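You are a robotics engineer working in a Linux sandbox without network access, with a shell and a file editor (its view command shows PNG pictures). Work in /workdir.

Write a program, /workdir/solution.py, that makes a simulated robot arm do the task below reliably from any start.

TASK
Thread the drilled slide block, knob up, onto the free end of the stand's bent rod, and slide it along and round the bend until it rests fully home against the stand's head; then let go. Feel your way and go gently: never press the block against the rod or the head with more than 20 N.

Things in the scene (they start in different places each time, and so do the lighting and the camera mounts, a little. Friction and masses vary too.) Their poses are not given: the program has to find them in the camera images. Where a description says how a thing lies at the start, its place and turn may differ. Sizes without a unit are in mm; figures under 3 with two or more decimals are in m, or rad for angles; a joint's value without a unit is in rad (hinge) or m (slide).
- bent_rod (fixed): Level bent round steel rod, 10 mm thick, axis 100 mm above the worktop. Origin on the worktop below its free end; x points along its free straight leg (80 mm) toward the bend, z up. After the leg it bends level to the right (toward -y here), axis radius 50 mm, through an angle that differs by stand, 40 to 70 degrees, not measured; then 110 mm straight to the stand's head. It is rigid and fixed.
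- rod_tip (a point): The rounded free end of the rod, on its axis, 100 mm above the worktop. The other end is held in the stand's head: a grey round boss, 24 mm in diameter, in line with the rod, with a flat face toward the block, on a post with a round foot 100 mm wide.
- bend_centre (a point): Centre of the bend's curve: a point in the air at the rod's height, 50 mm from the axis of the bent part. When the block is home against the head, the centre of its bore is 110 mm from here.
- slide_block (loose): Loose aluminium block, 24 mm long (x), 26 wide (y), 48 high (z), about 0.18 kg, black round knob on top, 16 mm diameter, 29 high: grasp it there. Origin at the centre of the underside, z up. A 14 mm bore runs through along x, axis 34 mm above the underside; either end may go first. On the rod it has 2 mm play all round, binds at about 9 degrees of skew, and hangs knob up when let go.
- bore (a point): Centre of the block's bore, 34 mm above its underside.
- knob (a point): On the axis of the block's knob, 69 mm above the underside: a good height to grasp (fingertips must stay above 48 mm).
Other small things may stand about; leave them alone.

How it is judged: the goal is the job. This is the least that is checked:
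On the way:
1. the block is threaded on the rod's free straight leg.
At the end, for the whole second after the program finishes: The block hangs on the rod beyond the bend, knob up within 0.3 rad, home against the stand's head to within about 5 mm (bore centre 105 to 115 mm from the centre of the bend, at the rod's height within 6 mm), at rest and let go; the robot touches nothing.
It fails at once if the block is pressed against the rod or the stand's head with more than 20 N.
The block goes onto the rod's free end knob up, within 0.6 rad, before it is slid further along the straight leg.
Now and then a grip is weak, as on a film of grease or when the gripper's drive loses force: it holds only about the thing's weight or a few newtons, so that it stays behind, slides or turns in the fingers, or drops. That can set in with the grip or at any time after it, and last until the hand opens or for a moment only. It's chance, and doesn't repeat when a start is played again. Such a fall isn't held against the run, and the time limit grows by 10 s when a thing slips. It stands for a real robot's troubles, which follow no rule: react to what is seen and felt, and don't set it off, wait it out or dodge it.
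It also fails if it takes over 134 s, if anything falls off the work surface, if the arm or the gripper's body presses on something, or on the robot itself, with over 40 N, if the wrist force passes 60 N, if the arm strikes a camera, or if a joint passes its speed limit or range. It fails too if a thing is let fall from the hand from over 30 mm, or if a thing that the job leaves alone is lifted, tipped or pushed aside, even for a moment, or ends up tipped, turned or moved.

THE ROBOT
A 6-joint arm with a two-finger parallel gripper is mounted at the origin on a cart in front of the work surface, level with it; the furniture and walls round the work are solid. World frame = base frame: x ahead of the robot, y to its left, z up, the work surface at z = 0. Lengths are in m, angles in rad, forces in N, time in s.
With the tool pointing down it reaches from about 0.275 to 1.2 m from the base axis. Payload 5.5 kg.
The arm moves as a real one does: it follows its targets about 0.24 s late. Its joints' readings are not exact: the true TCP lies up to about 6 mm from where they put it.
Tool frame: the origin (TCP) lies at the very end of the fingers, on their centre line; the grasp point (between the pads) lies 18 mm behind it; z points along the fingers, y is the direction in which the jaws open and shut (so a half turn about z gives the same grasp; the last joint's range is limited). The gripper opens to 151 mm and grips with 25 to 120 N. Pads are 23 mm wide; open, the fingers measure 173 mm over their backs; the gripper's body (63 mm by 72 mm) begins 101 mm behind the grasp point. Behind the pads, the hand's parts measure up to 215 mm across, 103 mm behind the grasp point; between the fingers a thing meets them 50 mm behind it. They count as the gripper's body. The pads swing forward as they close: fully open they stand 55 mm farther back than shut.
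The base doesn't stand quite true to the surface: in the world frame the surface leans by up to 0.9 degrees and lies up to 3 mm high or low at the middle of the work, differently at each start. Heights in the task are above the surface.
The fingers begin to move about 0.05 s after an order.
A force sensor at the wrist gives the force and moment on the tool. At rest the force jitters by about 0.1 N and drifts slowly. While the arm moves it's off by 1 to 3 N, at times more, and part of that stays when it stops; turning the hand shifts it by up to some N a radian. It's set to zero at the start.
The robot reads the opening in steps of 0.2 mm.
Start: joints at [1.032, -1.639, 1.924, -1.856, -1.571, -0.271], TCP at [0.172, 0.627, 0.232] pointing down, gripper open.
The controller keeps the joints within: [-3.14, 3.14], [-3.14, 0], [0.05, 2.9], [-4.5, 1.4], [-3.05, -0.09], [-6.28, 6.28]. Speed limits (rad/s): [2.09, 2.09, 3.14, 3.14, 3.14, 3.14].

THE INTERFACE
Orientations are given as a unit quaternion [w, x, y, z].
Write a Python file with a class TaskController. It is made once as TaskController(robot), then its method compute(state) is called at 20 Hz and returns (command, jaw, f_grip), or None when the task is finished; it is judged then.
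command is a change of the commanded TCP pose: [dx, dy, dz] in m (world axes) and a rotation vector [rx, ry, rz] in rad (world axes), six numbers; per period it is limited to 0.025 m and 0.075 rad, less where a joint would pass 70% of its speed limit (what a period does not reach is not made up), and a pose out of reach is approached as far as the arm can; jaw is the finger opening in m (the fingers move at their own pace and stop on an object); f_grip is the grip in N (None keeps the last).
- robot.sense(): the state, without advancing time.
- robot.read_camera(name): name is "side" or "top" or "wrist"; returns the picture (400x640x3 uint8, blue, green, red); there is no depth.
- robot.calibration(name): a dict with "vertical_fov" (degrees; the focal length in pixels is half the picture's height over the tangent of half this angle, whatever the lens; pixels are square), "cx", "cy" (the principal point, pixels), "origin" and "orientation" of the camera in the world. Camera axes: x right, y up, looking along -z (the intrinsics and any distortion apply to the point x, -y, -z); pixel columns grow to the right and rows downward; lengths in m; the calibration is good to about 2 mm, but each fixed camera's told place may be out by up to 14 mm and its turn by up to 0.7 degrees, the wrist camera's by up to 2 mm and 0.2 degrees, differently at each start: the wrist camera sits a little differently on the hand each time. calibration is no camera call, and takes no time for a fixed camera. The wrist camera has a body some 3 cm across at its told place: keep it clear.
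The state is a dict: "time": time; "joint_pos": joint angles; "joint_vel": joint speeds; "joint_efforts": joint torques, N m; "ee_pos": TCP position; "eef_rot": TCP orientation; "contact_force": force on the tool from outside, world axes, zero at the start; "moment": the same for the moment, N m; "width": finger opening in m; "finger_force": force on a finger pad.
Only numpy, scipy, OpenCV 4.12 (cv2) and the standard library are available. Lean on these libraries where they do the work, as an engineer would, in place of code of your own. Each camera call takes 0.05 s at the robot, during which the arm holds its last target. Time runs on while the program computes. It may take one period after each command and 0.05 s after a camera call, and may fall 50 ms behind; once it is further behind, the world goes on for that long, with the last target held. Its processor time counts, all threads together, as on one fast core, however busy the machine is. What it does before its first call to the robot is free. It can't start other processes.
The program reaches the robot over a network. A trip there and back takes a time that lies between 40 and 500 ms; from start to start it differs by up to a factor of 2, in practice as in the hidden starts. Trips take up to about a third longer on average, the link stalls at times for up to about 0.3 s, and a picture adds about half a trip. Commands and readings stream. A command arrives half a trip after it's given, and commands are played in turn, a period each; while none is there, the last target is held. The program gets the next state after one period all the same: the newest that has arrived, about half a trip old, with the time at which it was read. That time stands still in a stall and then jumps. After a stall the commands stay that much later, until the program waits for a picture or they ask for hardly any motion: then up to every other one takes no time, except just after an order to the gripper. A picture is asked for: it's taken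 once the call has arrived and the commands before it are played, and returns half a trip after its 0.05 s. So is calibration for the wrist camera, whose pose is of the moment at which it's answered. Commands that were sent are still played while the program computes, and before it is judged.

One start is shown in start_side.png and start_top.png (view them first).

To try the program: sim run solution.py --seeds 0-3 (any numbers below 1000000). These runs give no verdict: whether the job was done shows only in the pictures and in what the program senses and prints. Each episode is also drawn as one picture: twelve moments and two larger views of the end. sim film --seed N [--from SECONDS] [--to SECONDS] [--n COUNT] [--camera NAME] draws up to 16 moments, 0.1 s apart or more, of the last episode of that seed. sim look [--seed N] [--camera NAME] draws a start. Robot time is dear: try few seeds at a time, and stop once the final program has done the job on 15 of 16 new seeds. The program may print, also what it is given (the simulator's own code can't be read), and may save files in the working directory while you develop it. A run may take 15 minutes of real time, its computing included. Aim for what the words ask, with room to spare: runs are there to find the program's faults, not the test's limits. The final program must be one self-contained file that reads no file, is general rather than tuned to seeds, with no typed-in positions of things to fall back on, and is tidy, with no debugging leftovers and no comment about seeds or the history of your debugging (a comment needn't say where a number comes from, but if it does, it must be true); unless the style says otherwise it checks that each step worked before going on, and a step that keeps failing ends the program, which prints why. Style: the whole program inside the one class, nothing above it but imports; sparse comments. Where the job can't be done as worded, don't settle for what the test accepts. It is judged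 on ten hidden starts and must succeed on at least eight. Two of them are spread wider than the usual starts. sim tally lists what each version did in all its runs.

```bash
cd /workdir; ls -la; sim --help; nproc; python3 -V
```

View /workdir/start_side.png

View /workdir/start_top.png

```text
total 804
drwxr-xr-x  3 agent agent   4096 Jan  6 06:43 .
drwxr-xr-x 23 root  root    4096 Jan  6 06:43 ..
drwxr-xr-x  2 agent agent   4096 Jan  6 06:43 pics
-rw-r--r--  1 agent agent 407192 Jan  1  1970 start_side.png
-rw-r--r--  1 agent agent 398430 Jan  1  1970 start_top.png
usage: sim [-h] {run,look,film,tally} ...

positional arguments:
  {run,look,film,tally}

options:
  -h, --help            show this help message and exit
4
Python 3.13.15
```

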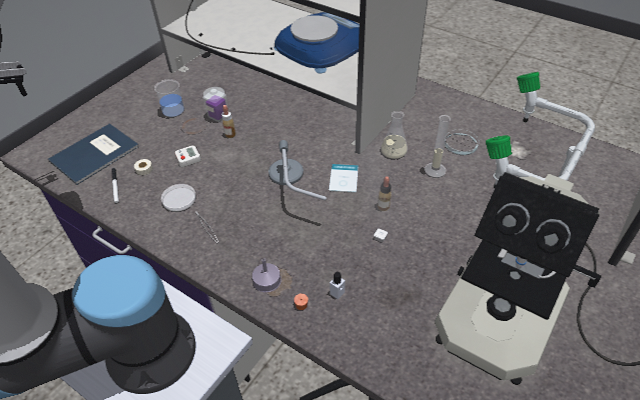

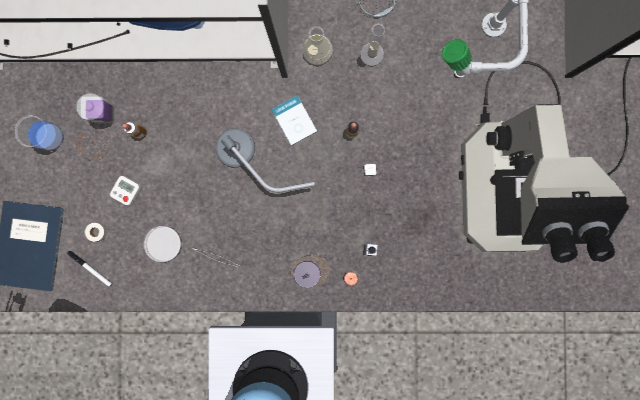

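```bash
cd /workdir; for c in run look film tally; do sim $c --help; done; ls pics; for s in 0 1 2 3 4 5; do sim look --seed $s --camera top; done; sim look --seed 0 --camera wrist; ls pics; python3 -c "import cv2,scipy,numpy;print(cv2.__version__,scipy.__version__,numpy.__version__)"; pip list 2>/dev/null
```

```text
usage: sim run [-h] [--seeds SEEDS] [--film] program

positional arguments:
  program

options:
  -h, --help     show this help message and exit
  --seeds SEEDS
  --film
usage: sim look [-h] [--seed SEED] [--camera CAMERA]

options:
  -h, --help       show this help message and exit
  --seed SEED
  --camera CAMERA
usage: sim film [-h] [--seed SEED] [--from START] [--to STOP] [--n N]
                [--camera CAMERA]

options:
  -h, --help       show this help message and exit
  --seed SEED
  --from START
  --to STOP
  --n N
  --camera CAMERA
usage: sim tally [-h] [program]

positional arguments:
  program

options:
  -h, --help  show this help message and exit
picture: /workdir/pics/look_1.png
picture: /workdir/pics/look_2.png
picture: /workdir/pics/look_3.png
picture: /workdir/pics/look_4.png
picture: /workdir/pics/look_5.png
picture: /workdir/pics/look_6.png
picture: /workdir/pics/look_7.png
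look_1.png
look_2.png
look_3.png
look_4.png
look_5.png
look_6.png
look_7.png
4.12.0 1.16.1 2.3.5
```

```bash
cd /workdir; python3 -c "
import cv2,numpy as np
im=[cv2.imread(f'pics/look_{i}.png') for i in range(1,8)]
print([i.shape for i in im])
cv2.imwrite('m.png',np.vstack([np.hstack(im[i:i+2]) for i in (0,2,4)]))"
```

View /workdir/m.png

View /workdir/pics/look_7.png

```text
[(400, 640, 3), (400, 640, 3), (400, 640, 3), (400, 640, 3), (400, 640, 3), (400, 640, 3), (400, 640, 3)]
```

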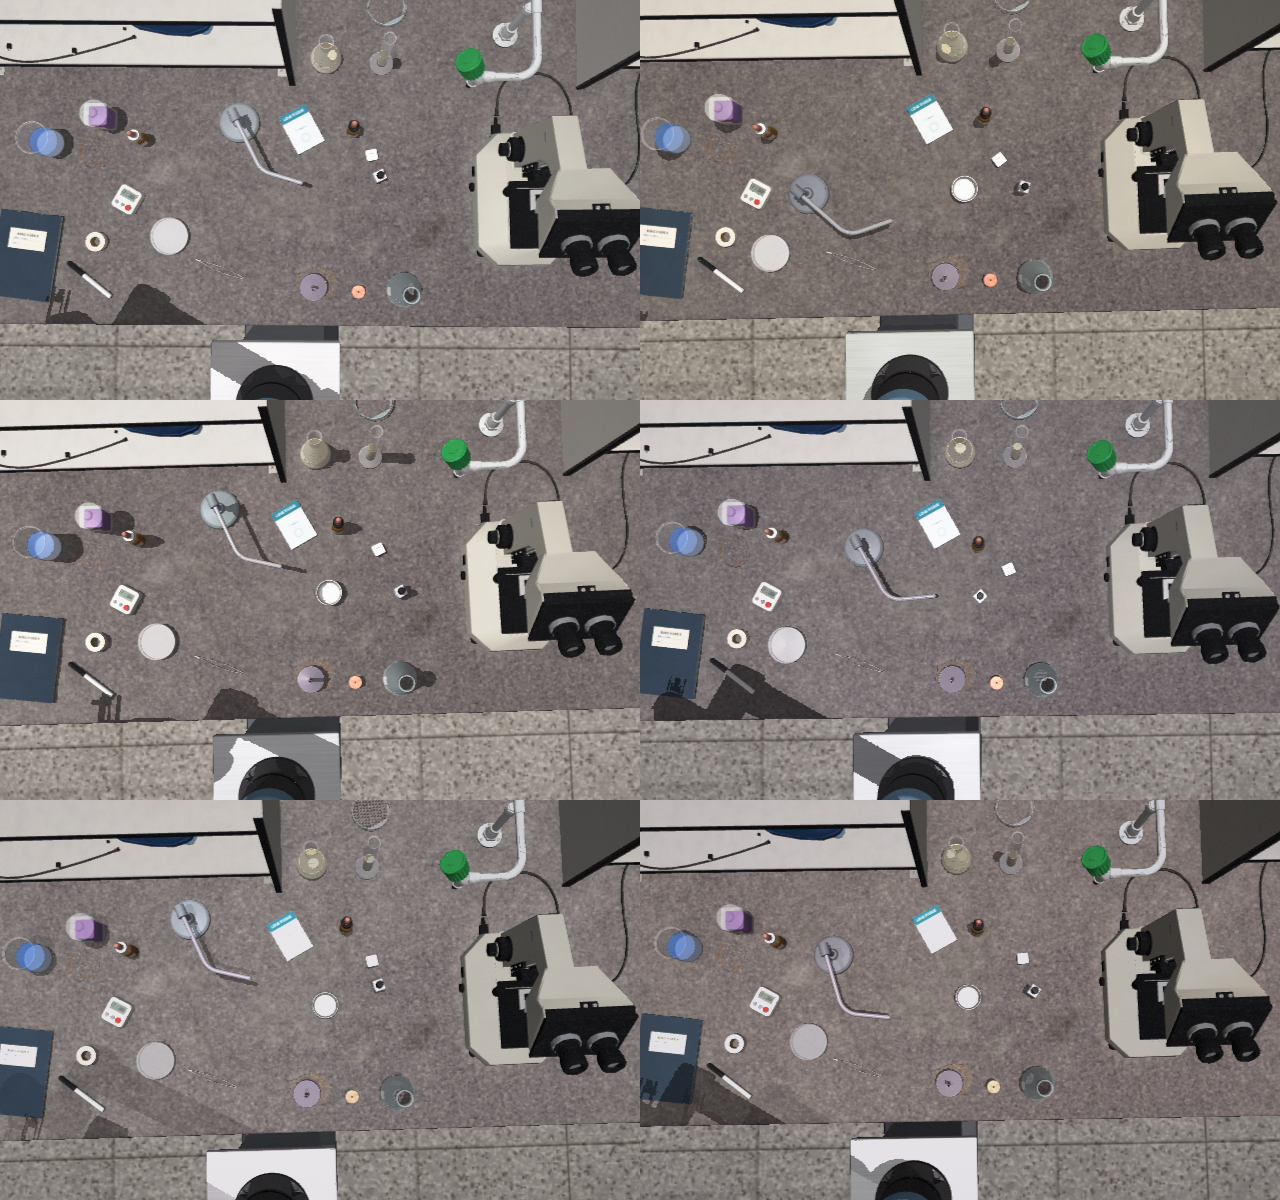

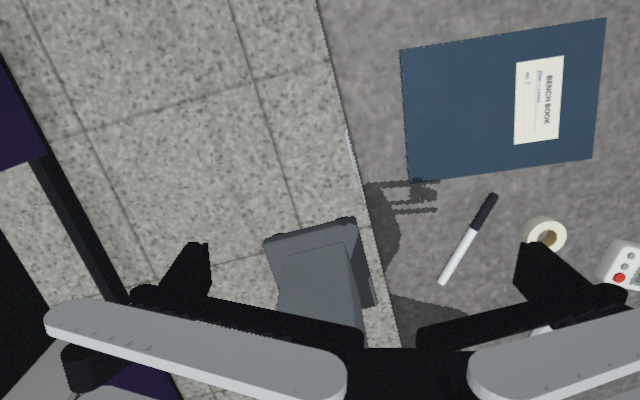

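```bash
cd /workdir; mkdir -p d; cat > probe.py <<'E'
import numpy as np, cv2, pickle, time
class TaskController:
    def __init__(s, robot):
        s.r=robot
        st=robot.sense(); print(st)
        D={'st':st}
        for n in ('top','side','wrist'):
            D[n]=(robot.read_camera(n),robot.calibration(n)); print(n,D[n][1],robot.sense()['time'])
        pickle.dump(D,open(f'd/start_{int(time.time()*1000)%10**8}.pkl','wb'))
    def compute(s,st):
        return None
E
sim run probe.py --seeds 0; ls d pics
```

```text
seed 0: ran (3.54 s)
  peaks (forces smoothed over 0.04 s; joint_speed as a share of its limit): {'wrist_N': 0.03, 'joint_speed': 0.0}
  printed:
    {'time': 0.0, 'joint_pos': array([ 1.03198632, -1.63870749,  1.92422611, -1.85629496, -1.57079935,
           -0.2710356 ]), 'joint_vel': array([ 0.00200376, -0.00101191, -0.00322776, -0.00154125, -0.00275071,
           -0.00041838]), 'joint_efforts': array([ 4.83867508e-02, -4.07283665e+01, -4.71896775e+01, -4.53321717e+00,
           -1.17238664e-02,  4.43695117e-03]), 'ee_pos': array([0.17200595, 0.62682819, 0.23199752]), 'eef_rot': array([ 5.11510153e-06,  7.95168479e-01,  6.06388563e-01, -8.71607460e-06]), 'contact_force': array([0., 0., 0.]), 'moment': array([-7.39644948e-05, -1.04070407e-03,  6.29532716e-04]), 'finger_force': 0.0, 'width': 0.150822}
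    top {'vertical_fov': 39.37038765795123, 'cx': 323.22455593547784, 'cy': 201.44128999908415, 'origin': array([ 0.43642579, -0.12595116,  1.40547881]), 'orientation': array([-0.70576713, -0.01982578,  0.01457106,  0.70801651])} 0.425
    side {'vertical_fov': 40.34944525577862, 'cx': 321.9997399385919, 'cy': 206.59054676368353, 'origin': array([-0.24546294, -0.65569264,  1.05426527]), 'orientation': array([ 0.81979571,  0.32373515, -0.15779141, -0.445233  ])} 1.0417
    wrist {'vertical_fov': 54.682966224569725, 'cx': 315.99526454602204, 'cy': 198.2766948335832, 'origin': array([0.17668418, 0.72501183, 0.45526784]), 'orientation': array([ 0.97517109, -0.17673616,  0.02347037, -0.13135758])} 2.0417
1 run
d:
start_17912333.pkl

pics:
look_1.png
look_2.png
look_3.png
look_4.png
look_5.png
look_6.png
look_7.png
```

```bash
cd /workdir; for s in $(seq 6 29); do sim look --seed $s --camera top >/dev/null; done; python3 -c "
import cv2,numpy as np,shutil
ids=list(range(1,7))+list(range(8,32))
for s,i in enumerate(ids): shutil.copy(f'pics/look_{i}.png',f'd/top{s}.png')
im=[cv2.imread(f'd/top{i}.png')[50:320,120:480] for i in range(6,30)]
cv2.imwrite('m.png',np.vstack([np.hstack(im[i:i+5]) for i in (0,5,10,15)]))
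im=[cv2.resize(cv2.imread(f'd/top{i}.png')[80:260,140:440],None,fx=3,fy=3,interpolation=cv2.INTER_CUBIC) for i in range(4)]
cv2.imwrite('m2.png',np.vstack([np.hstack(im[i:i+2]) for i in (0,2)]))
"
```

View /workdir/m.png

View /workdir/m2.png

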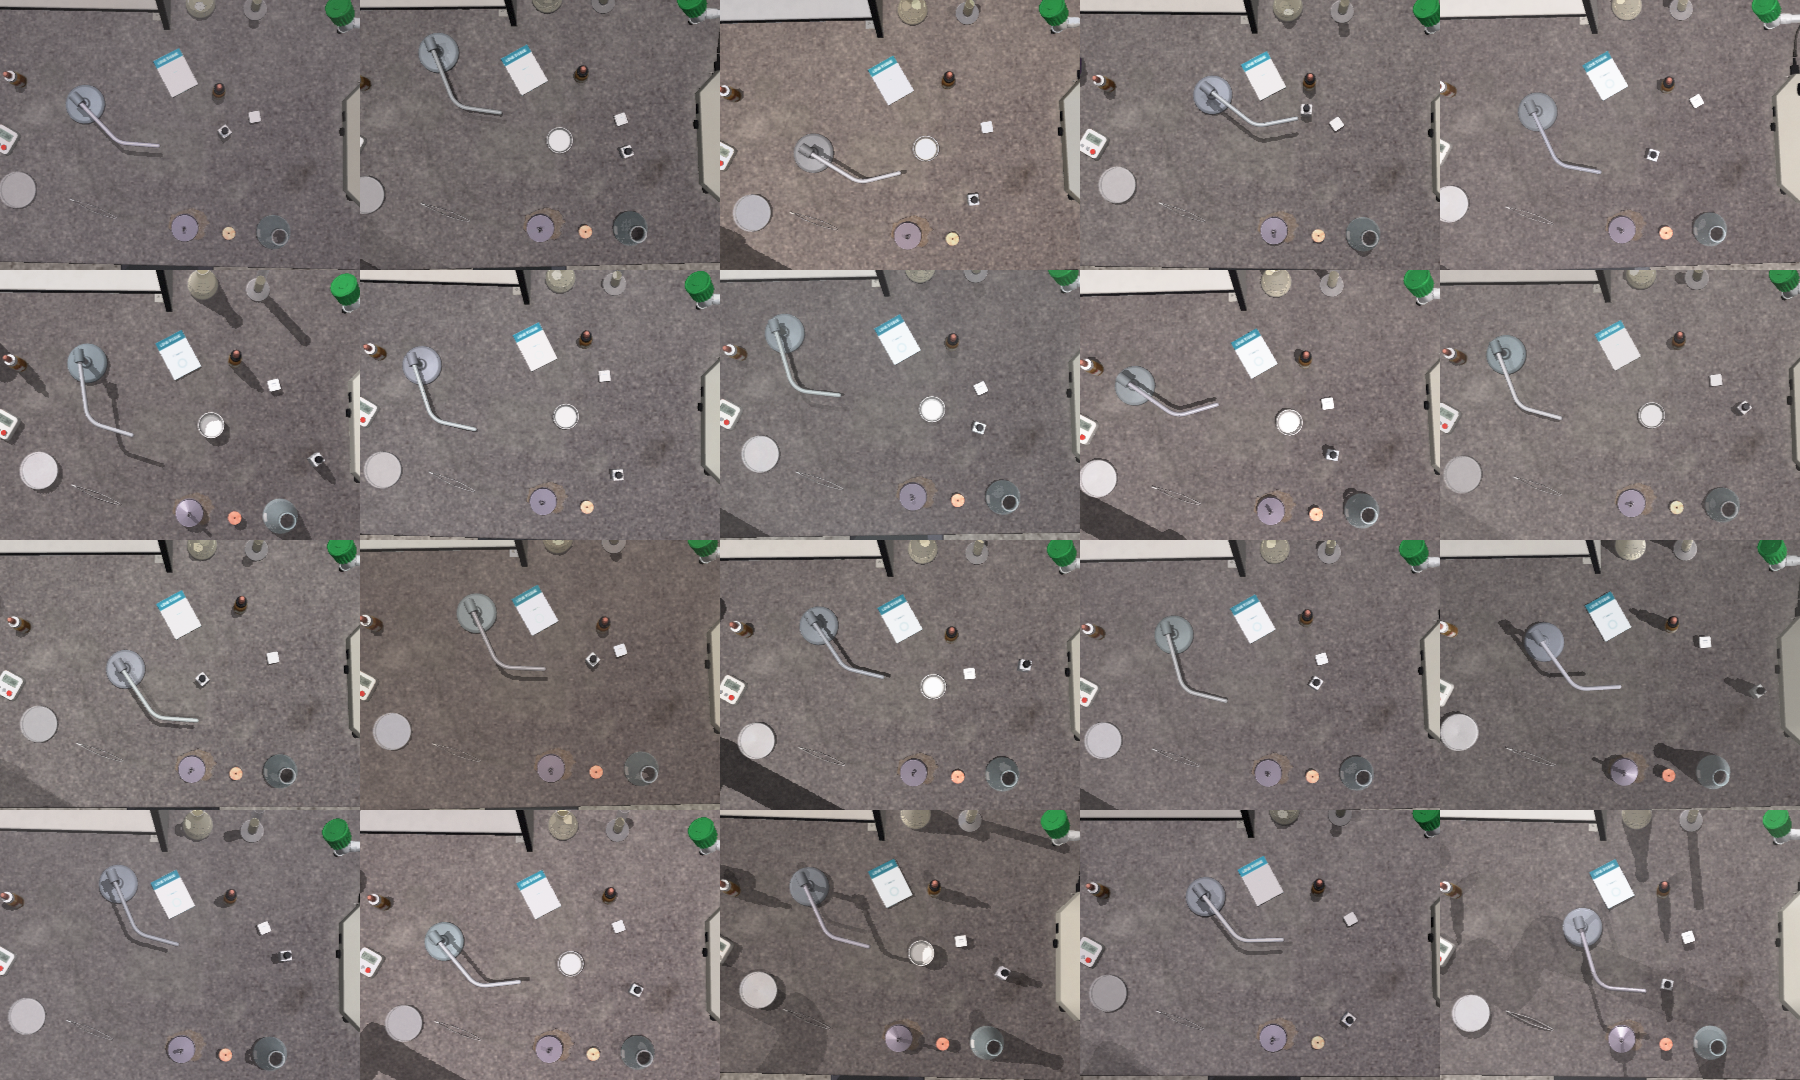

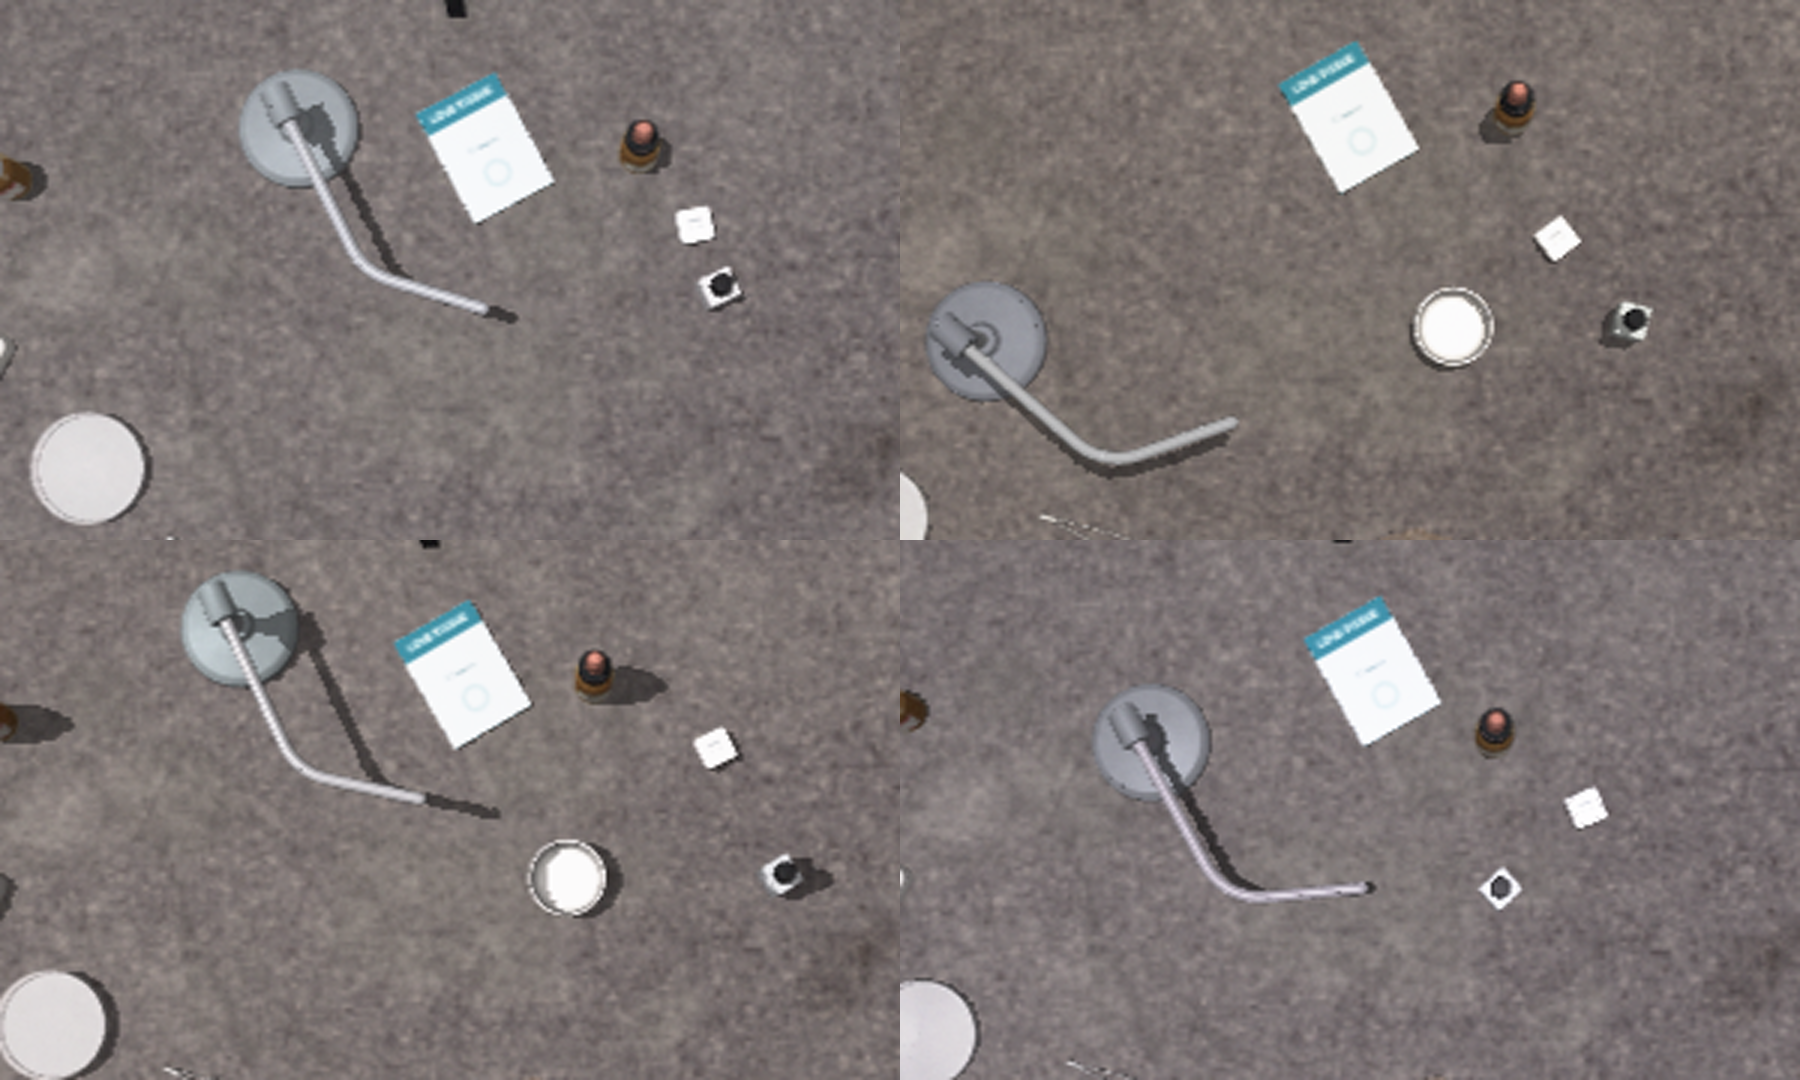

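```bash
cd /workdir; cat > coarse.py <<'E'
import numpy as np, cv2, pickle, time, glob
from scipy.spatial.transform import Rotation as Rot
from scipy import ndimage, optimize
def view(img,c):
    R=Rot.from_quat(c['orientation'],scalar_first=True).as_matrix()@np.diag([1,-1,-1.])
    return dict(img=img,R=R,o=np.array(c['origin']),f=200/np.tan(np.radians(c['vertical_fov'])/2),c=np.array([c['cx'],c['cy']]))
def proj(v,P):
    q=(np.asarray(P)-v['o'])@v['R']; return q[...,:2]/q[...,2:]*v['f']+v['c']
def plan(v,z,step=.0025):
    x,y=np.meshgrid(np.arange(.25,.9,step),np.arange(-.55,.5,step),indexing='ij')
    P=np.dstack([x,y,np.full_like(x,z)])
    return cv2.remap(v['img'],proj(v,P).astype(np.float32),None,cv2.INTER_LINEAR,borderMode=cv2.BORDER_REPLICATE),P
def shift(a,d):
    return cv2.warpAffine(a,np.float32([[1,0,-d[1]],[0,1,-d[0]]]),a.shape[::-1],borderMode=cv2.BORDER_REPLICATE)
def rods(v):
    im,P=plan(v,.1); g=np.log(cv2.GaussianBlur(im.mean(2).astype(np.float32),(0,0),.7)+10)
    legs=[]
    for a in np.radians(np.arange(0,360,5)):
        u=np.array([np.cos(a),np.sin(a)]); n=np.array([-u[1],u[0]])*4
        r=np.clip(g-np.maximum(shift(g,n),shift(g,-n)),-.1,.25)
        k=np.zeros((85,85),np.float32)
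        cv2.line(k,tuple(np.int32(np.round((42+10*u[::-1])*16))),tuple(np.int32(np.round((42+39*u[::-1])*16))),1,1,cv2.LINE_8,4)
        legs.append(cv2.filter2D(r,-1,k/k.sum()))
    out=[]
    for i in range(72):
        for b in range(7,16):
            s=np.minimum(legs[(i+36)%72],legs[(i-b)%72]); j=np.unravel_index(s.argmax(),s.shape)
            out.append((s[j],P[j],i*5,b*5))
    out.sort(key=lambda t:-t[0]); return out
def blocks(v):
    im,P=plan(v,.07,.00125); g=np.log(cv2.GaussianBlur(im.max(2).astype(np.float32),(0,0),1)+10)
    ring=[np.max([shift(g,r*np.array([np.cos(a),np.sin(a)])) for r in (8,10,12)],0) for a in np.arange(12)*np.pi/6]
    ring=np.sort(ring,0)
    core=cv2.dilate(g,cv2.getStructuringElement(cv2.MORPH_ELLIPSE,(5,5)))
    s=ring[2:].mean(0)*.5+ring[1]*.5-core
    pk=np.argwhere((s==cv2.dilate(s,np.ones((21,21))))&(s>.3))
    return sorted([(s[tuple(j)],P[tuple(j)]) for j in pk],key=lambda t:-t[0])
if __name__=='__main__':
    D=pickle.load(open(glob.glob('d/start*')[0],'rb')); T=[]
    for s in range(30):
        v=view(cv2.imread(f'd/top{s}.png'),D['top'][1]); t=time.process_time(); o=rods(v); t1=time.process_time(); b=blocks(v)
        sec=next(q for q in o if np.linalg.norm(q[1]-o[0][1])>.05)
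        print(s,'%.2f %.2f'%(t1-t,time.process_time()-t1),'%.3f %.3f'%(o[0][0],sec[0]),o[0][1][:2].round(3),o[0][2:],[(round(float(q[0]),2),q[1][:2].round(2).tolist()) for q in b[:3]])
        im=v['img'].copy(); cv2.circle(im,tuple(np.int32(proj(v,o[0][1]))),6,(0,0,255)); cv2.circle(im,tuple(np.int32(proj(v,b[0][1]))),12,(0,255,0)); T.append(im[50:320,160:480])
    cv2.imwrite('m.png',np.vstack([np.hstack(T[i:i+6]) for i in range(0,30,6)]))
    vt,vs=view(*D['top']),view(*D['side']); cv2.imwrite('m2.png',np.vstack([cv2.resize(v['img'],None,fx=2,fy=2) for v in (vt,vs)]))
E
python3 coarse.py
```

View /workdir/m.png

View /workdir/m2.png

```text
0 0.78 0.24 0.226 0.090 [0.57  0.025] (75, 45) [(1.32, [0.87, 0.49]), (1.2, [0.54, -0.47]), (1.17, [0.56, -0.25])]
1 0.74 0.20 0.248 0.112 [0.423 0.15 ] (110, 60) [(1.11, [0.57, -0.44]), (1.05, [0.53, -0.26]), (0.86, [0.71, -0.5])]
2 0.68 0.19 0.232 0.148 [0.603 0.077] (80, 50) [(1.27, [0.56, -0.45]), (1.14, [0.41, 0.43]), (1.0, [0.7, -0.51])]
3 0.76 0.20 0.250 0.103 [0.505 0.06 ] (95, 65) [(1.19, [0.87, 0.5]), (1.12, [0.56, -0.46]), (1.08, [0.67, -0.55])]
4 0.76 0.23 0.229 0.087 [0.575 0.155] (80, 55) [(1.18, [0.53, -0.45]), (1.06, [0.54, -0.25]), (0.96, [0.67, -0.5])]
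5 0.75 0.20 0.250 0.117 [0.473 0.162] (85, 65) [(1.18, [0.86, 0.5]), (1.14, [0.55, -0.45]), (1.13, [0.79, -0.02])]
6 0.77 0.20 0.222 0.085 [0.518 0.077] (90, 45) [(0.83, [0.37, 0.47]), (0.81, [0.55, -0.17]), (0.76, [0.55, -0.45])]
7 0.67 0.21 0.247 0.100 [0.605 0.135] (85, 60) [(1.2, [0.57, -0.43]), (0.97, [0.71, -0.49]), (0.97, [0.66, -0.5])]
8 0.67 0.19 0.240 0.101 [0.425 0.037] (105, 50) [(1.23, [0.55, -0.44]), (1.04, [0.69, -0.5]), (1.04, [0.78, -0.01])]
9 0.71 0.20 0.239 0.087 [ 0.558 -0.055] (105, 55) [(1.29, [0.88, 0.47]), (1.15, [0.55, -0.47]), (1.04, [0.8, -0.04])]
10 0.73 0.23 0.239 0.091 [0.47  0.085] (80, 55) [(1.08, [0.56, -0.43]), (0.93, [0.7, -0.48]), (0.9, [0.49, -0.14])]
11 0.66 0.18 0.250 0.110 [0.505 0.155] (70, 60) [(1.21, [0.86, 0.5]), (1.2, [0.52, -0.46]), (1.06, [0.41, -0.39])]
12 0.72 0.21 0.250 0.103 [0.508 0.19 ] (75, 55) [(1.25, [0.89, 0.49]), (1.12, [0.54, -0.44]), (0.99, [0.67, -0.51])]
13 0.67 0.19 0.250 0.103 [0.58  0.187] (80, 60) [(0.82, [0.57, -0.46]), (0.77, [0.49, -0.25]), (0.65, [0.71, -0.52])]
14 0.73 0.25 0.232 0.096 [0.51 0.13] (110, 55) [(1.05, [0.54, -0.46]), (0.94, [0.88, 0.37]), (0.86, [0.61, -0.55])]
15 1.07 0.24 0.249 0.086 [0.538 0.18 ] (75, 55) [(0.72, [0.55, -0.47]), (0.7, [0.69, -0.53]), (0.65, [0.34, 0.46])]
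16 1.06 0.27 0.250 0.101 [ 0.44  -0.005] (85, 50) [(1.18, [0.87, 0.49]), (1.15, [0.56, -0.46]), (1.01, [0.69, -0.52])]
17 1.06 0.26 0.250 0.123 [0.558 0.035] (90, 65) [(0.89, [0.58, -0.19]), (0.75, [0.57, -0.46]), (0.69, [0.41, 0.45])]
18 0.89 0.29 0.218 0.093 [0.553 0.067] (80, 45) [(1.16, [0.86, 0.48]), (1.12, [0.55, -0.46]), (1.08, [0.66, -0.55])]
19 0.89 0.22 0.250 0.115 [0.503 0.115] (75, 55) [(1.08, [0.55, -0.44]), (0.9, [0.52, -0.19]), (0.88, [0.69, -0.5])]
20 0.90 0.21 0.249 0.109 [0.503 0.04 ] (95, 60) [(1.04, [0.4, 0.45]), (0.67, [0.33, 0.48]), (0.66, [0.8, -0.0])]
21 0.89 0.25 0.217 0.089 [0.563 0.04 ] (80, 60) [(1.01, [0.51, -0.44]), (0.89, [0.65, -0.5]), (0.78, [0.5, -0.51])]
22 0.89 0.24 0.248 0.087 [0.438 0.085] (100, 60) [(1.27, [0.52, -0.45]), (1.23, [0.86, 0.48]), (1.05, [0.66, -0.52])]
23 0.92 0.28 0.250 0.095 [0.56 0.11] (75, 50) [(1.26, [0.55, -0.43]), (1.06, [0.48, -0.31]), (1.05, [0.68, -0.49])]
24 0.91 0.23 0.250 0.087 [ 0.55  -0.015] (90, 50) [(1.17, [0.56, -0.47]), (1.14, [0.89, 0.49]), (1.03, [0.7, -0.53])]
25 0.88 0.24 0.250 0.106 [ 0.443 -0.015] (85, 65) [(1.04, [0.43, 0.45]), (0.88, [0.45, -0.17]), (0.75, [0.54, -0.44])]
26 0.88 0.25 0.237 0.094 [ 0.56 -0.03] (100, 45) [(0.88, [0.54, -0.45]), (0.76, [0.4, 0.44]), (0.73, [0.68, -0.51])]
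27 0.90 0.22 0.243 0.086 [0.485 0.097] (85, 45) [(1.11, [0.55, -0.43]), (0.97, [0.44, -0.31]), (0.95, [0.69, -0.5])]
28 0.92 0.25 0.250 0.129 [0.56  0.132] (75, 65) [(1.12, [0.56, -0.43]), (0.94, [0.7, -0.49]), (0.94, [0.56, -0.23])]
29 0.86 0.25 0.250 0.111 [0.58  0.147] (80, 60) [(1.21, [0.85, 0.49]), (1.21, [0.49, -0.24]), (1.13, [0.53, -0.46])]
```

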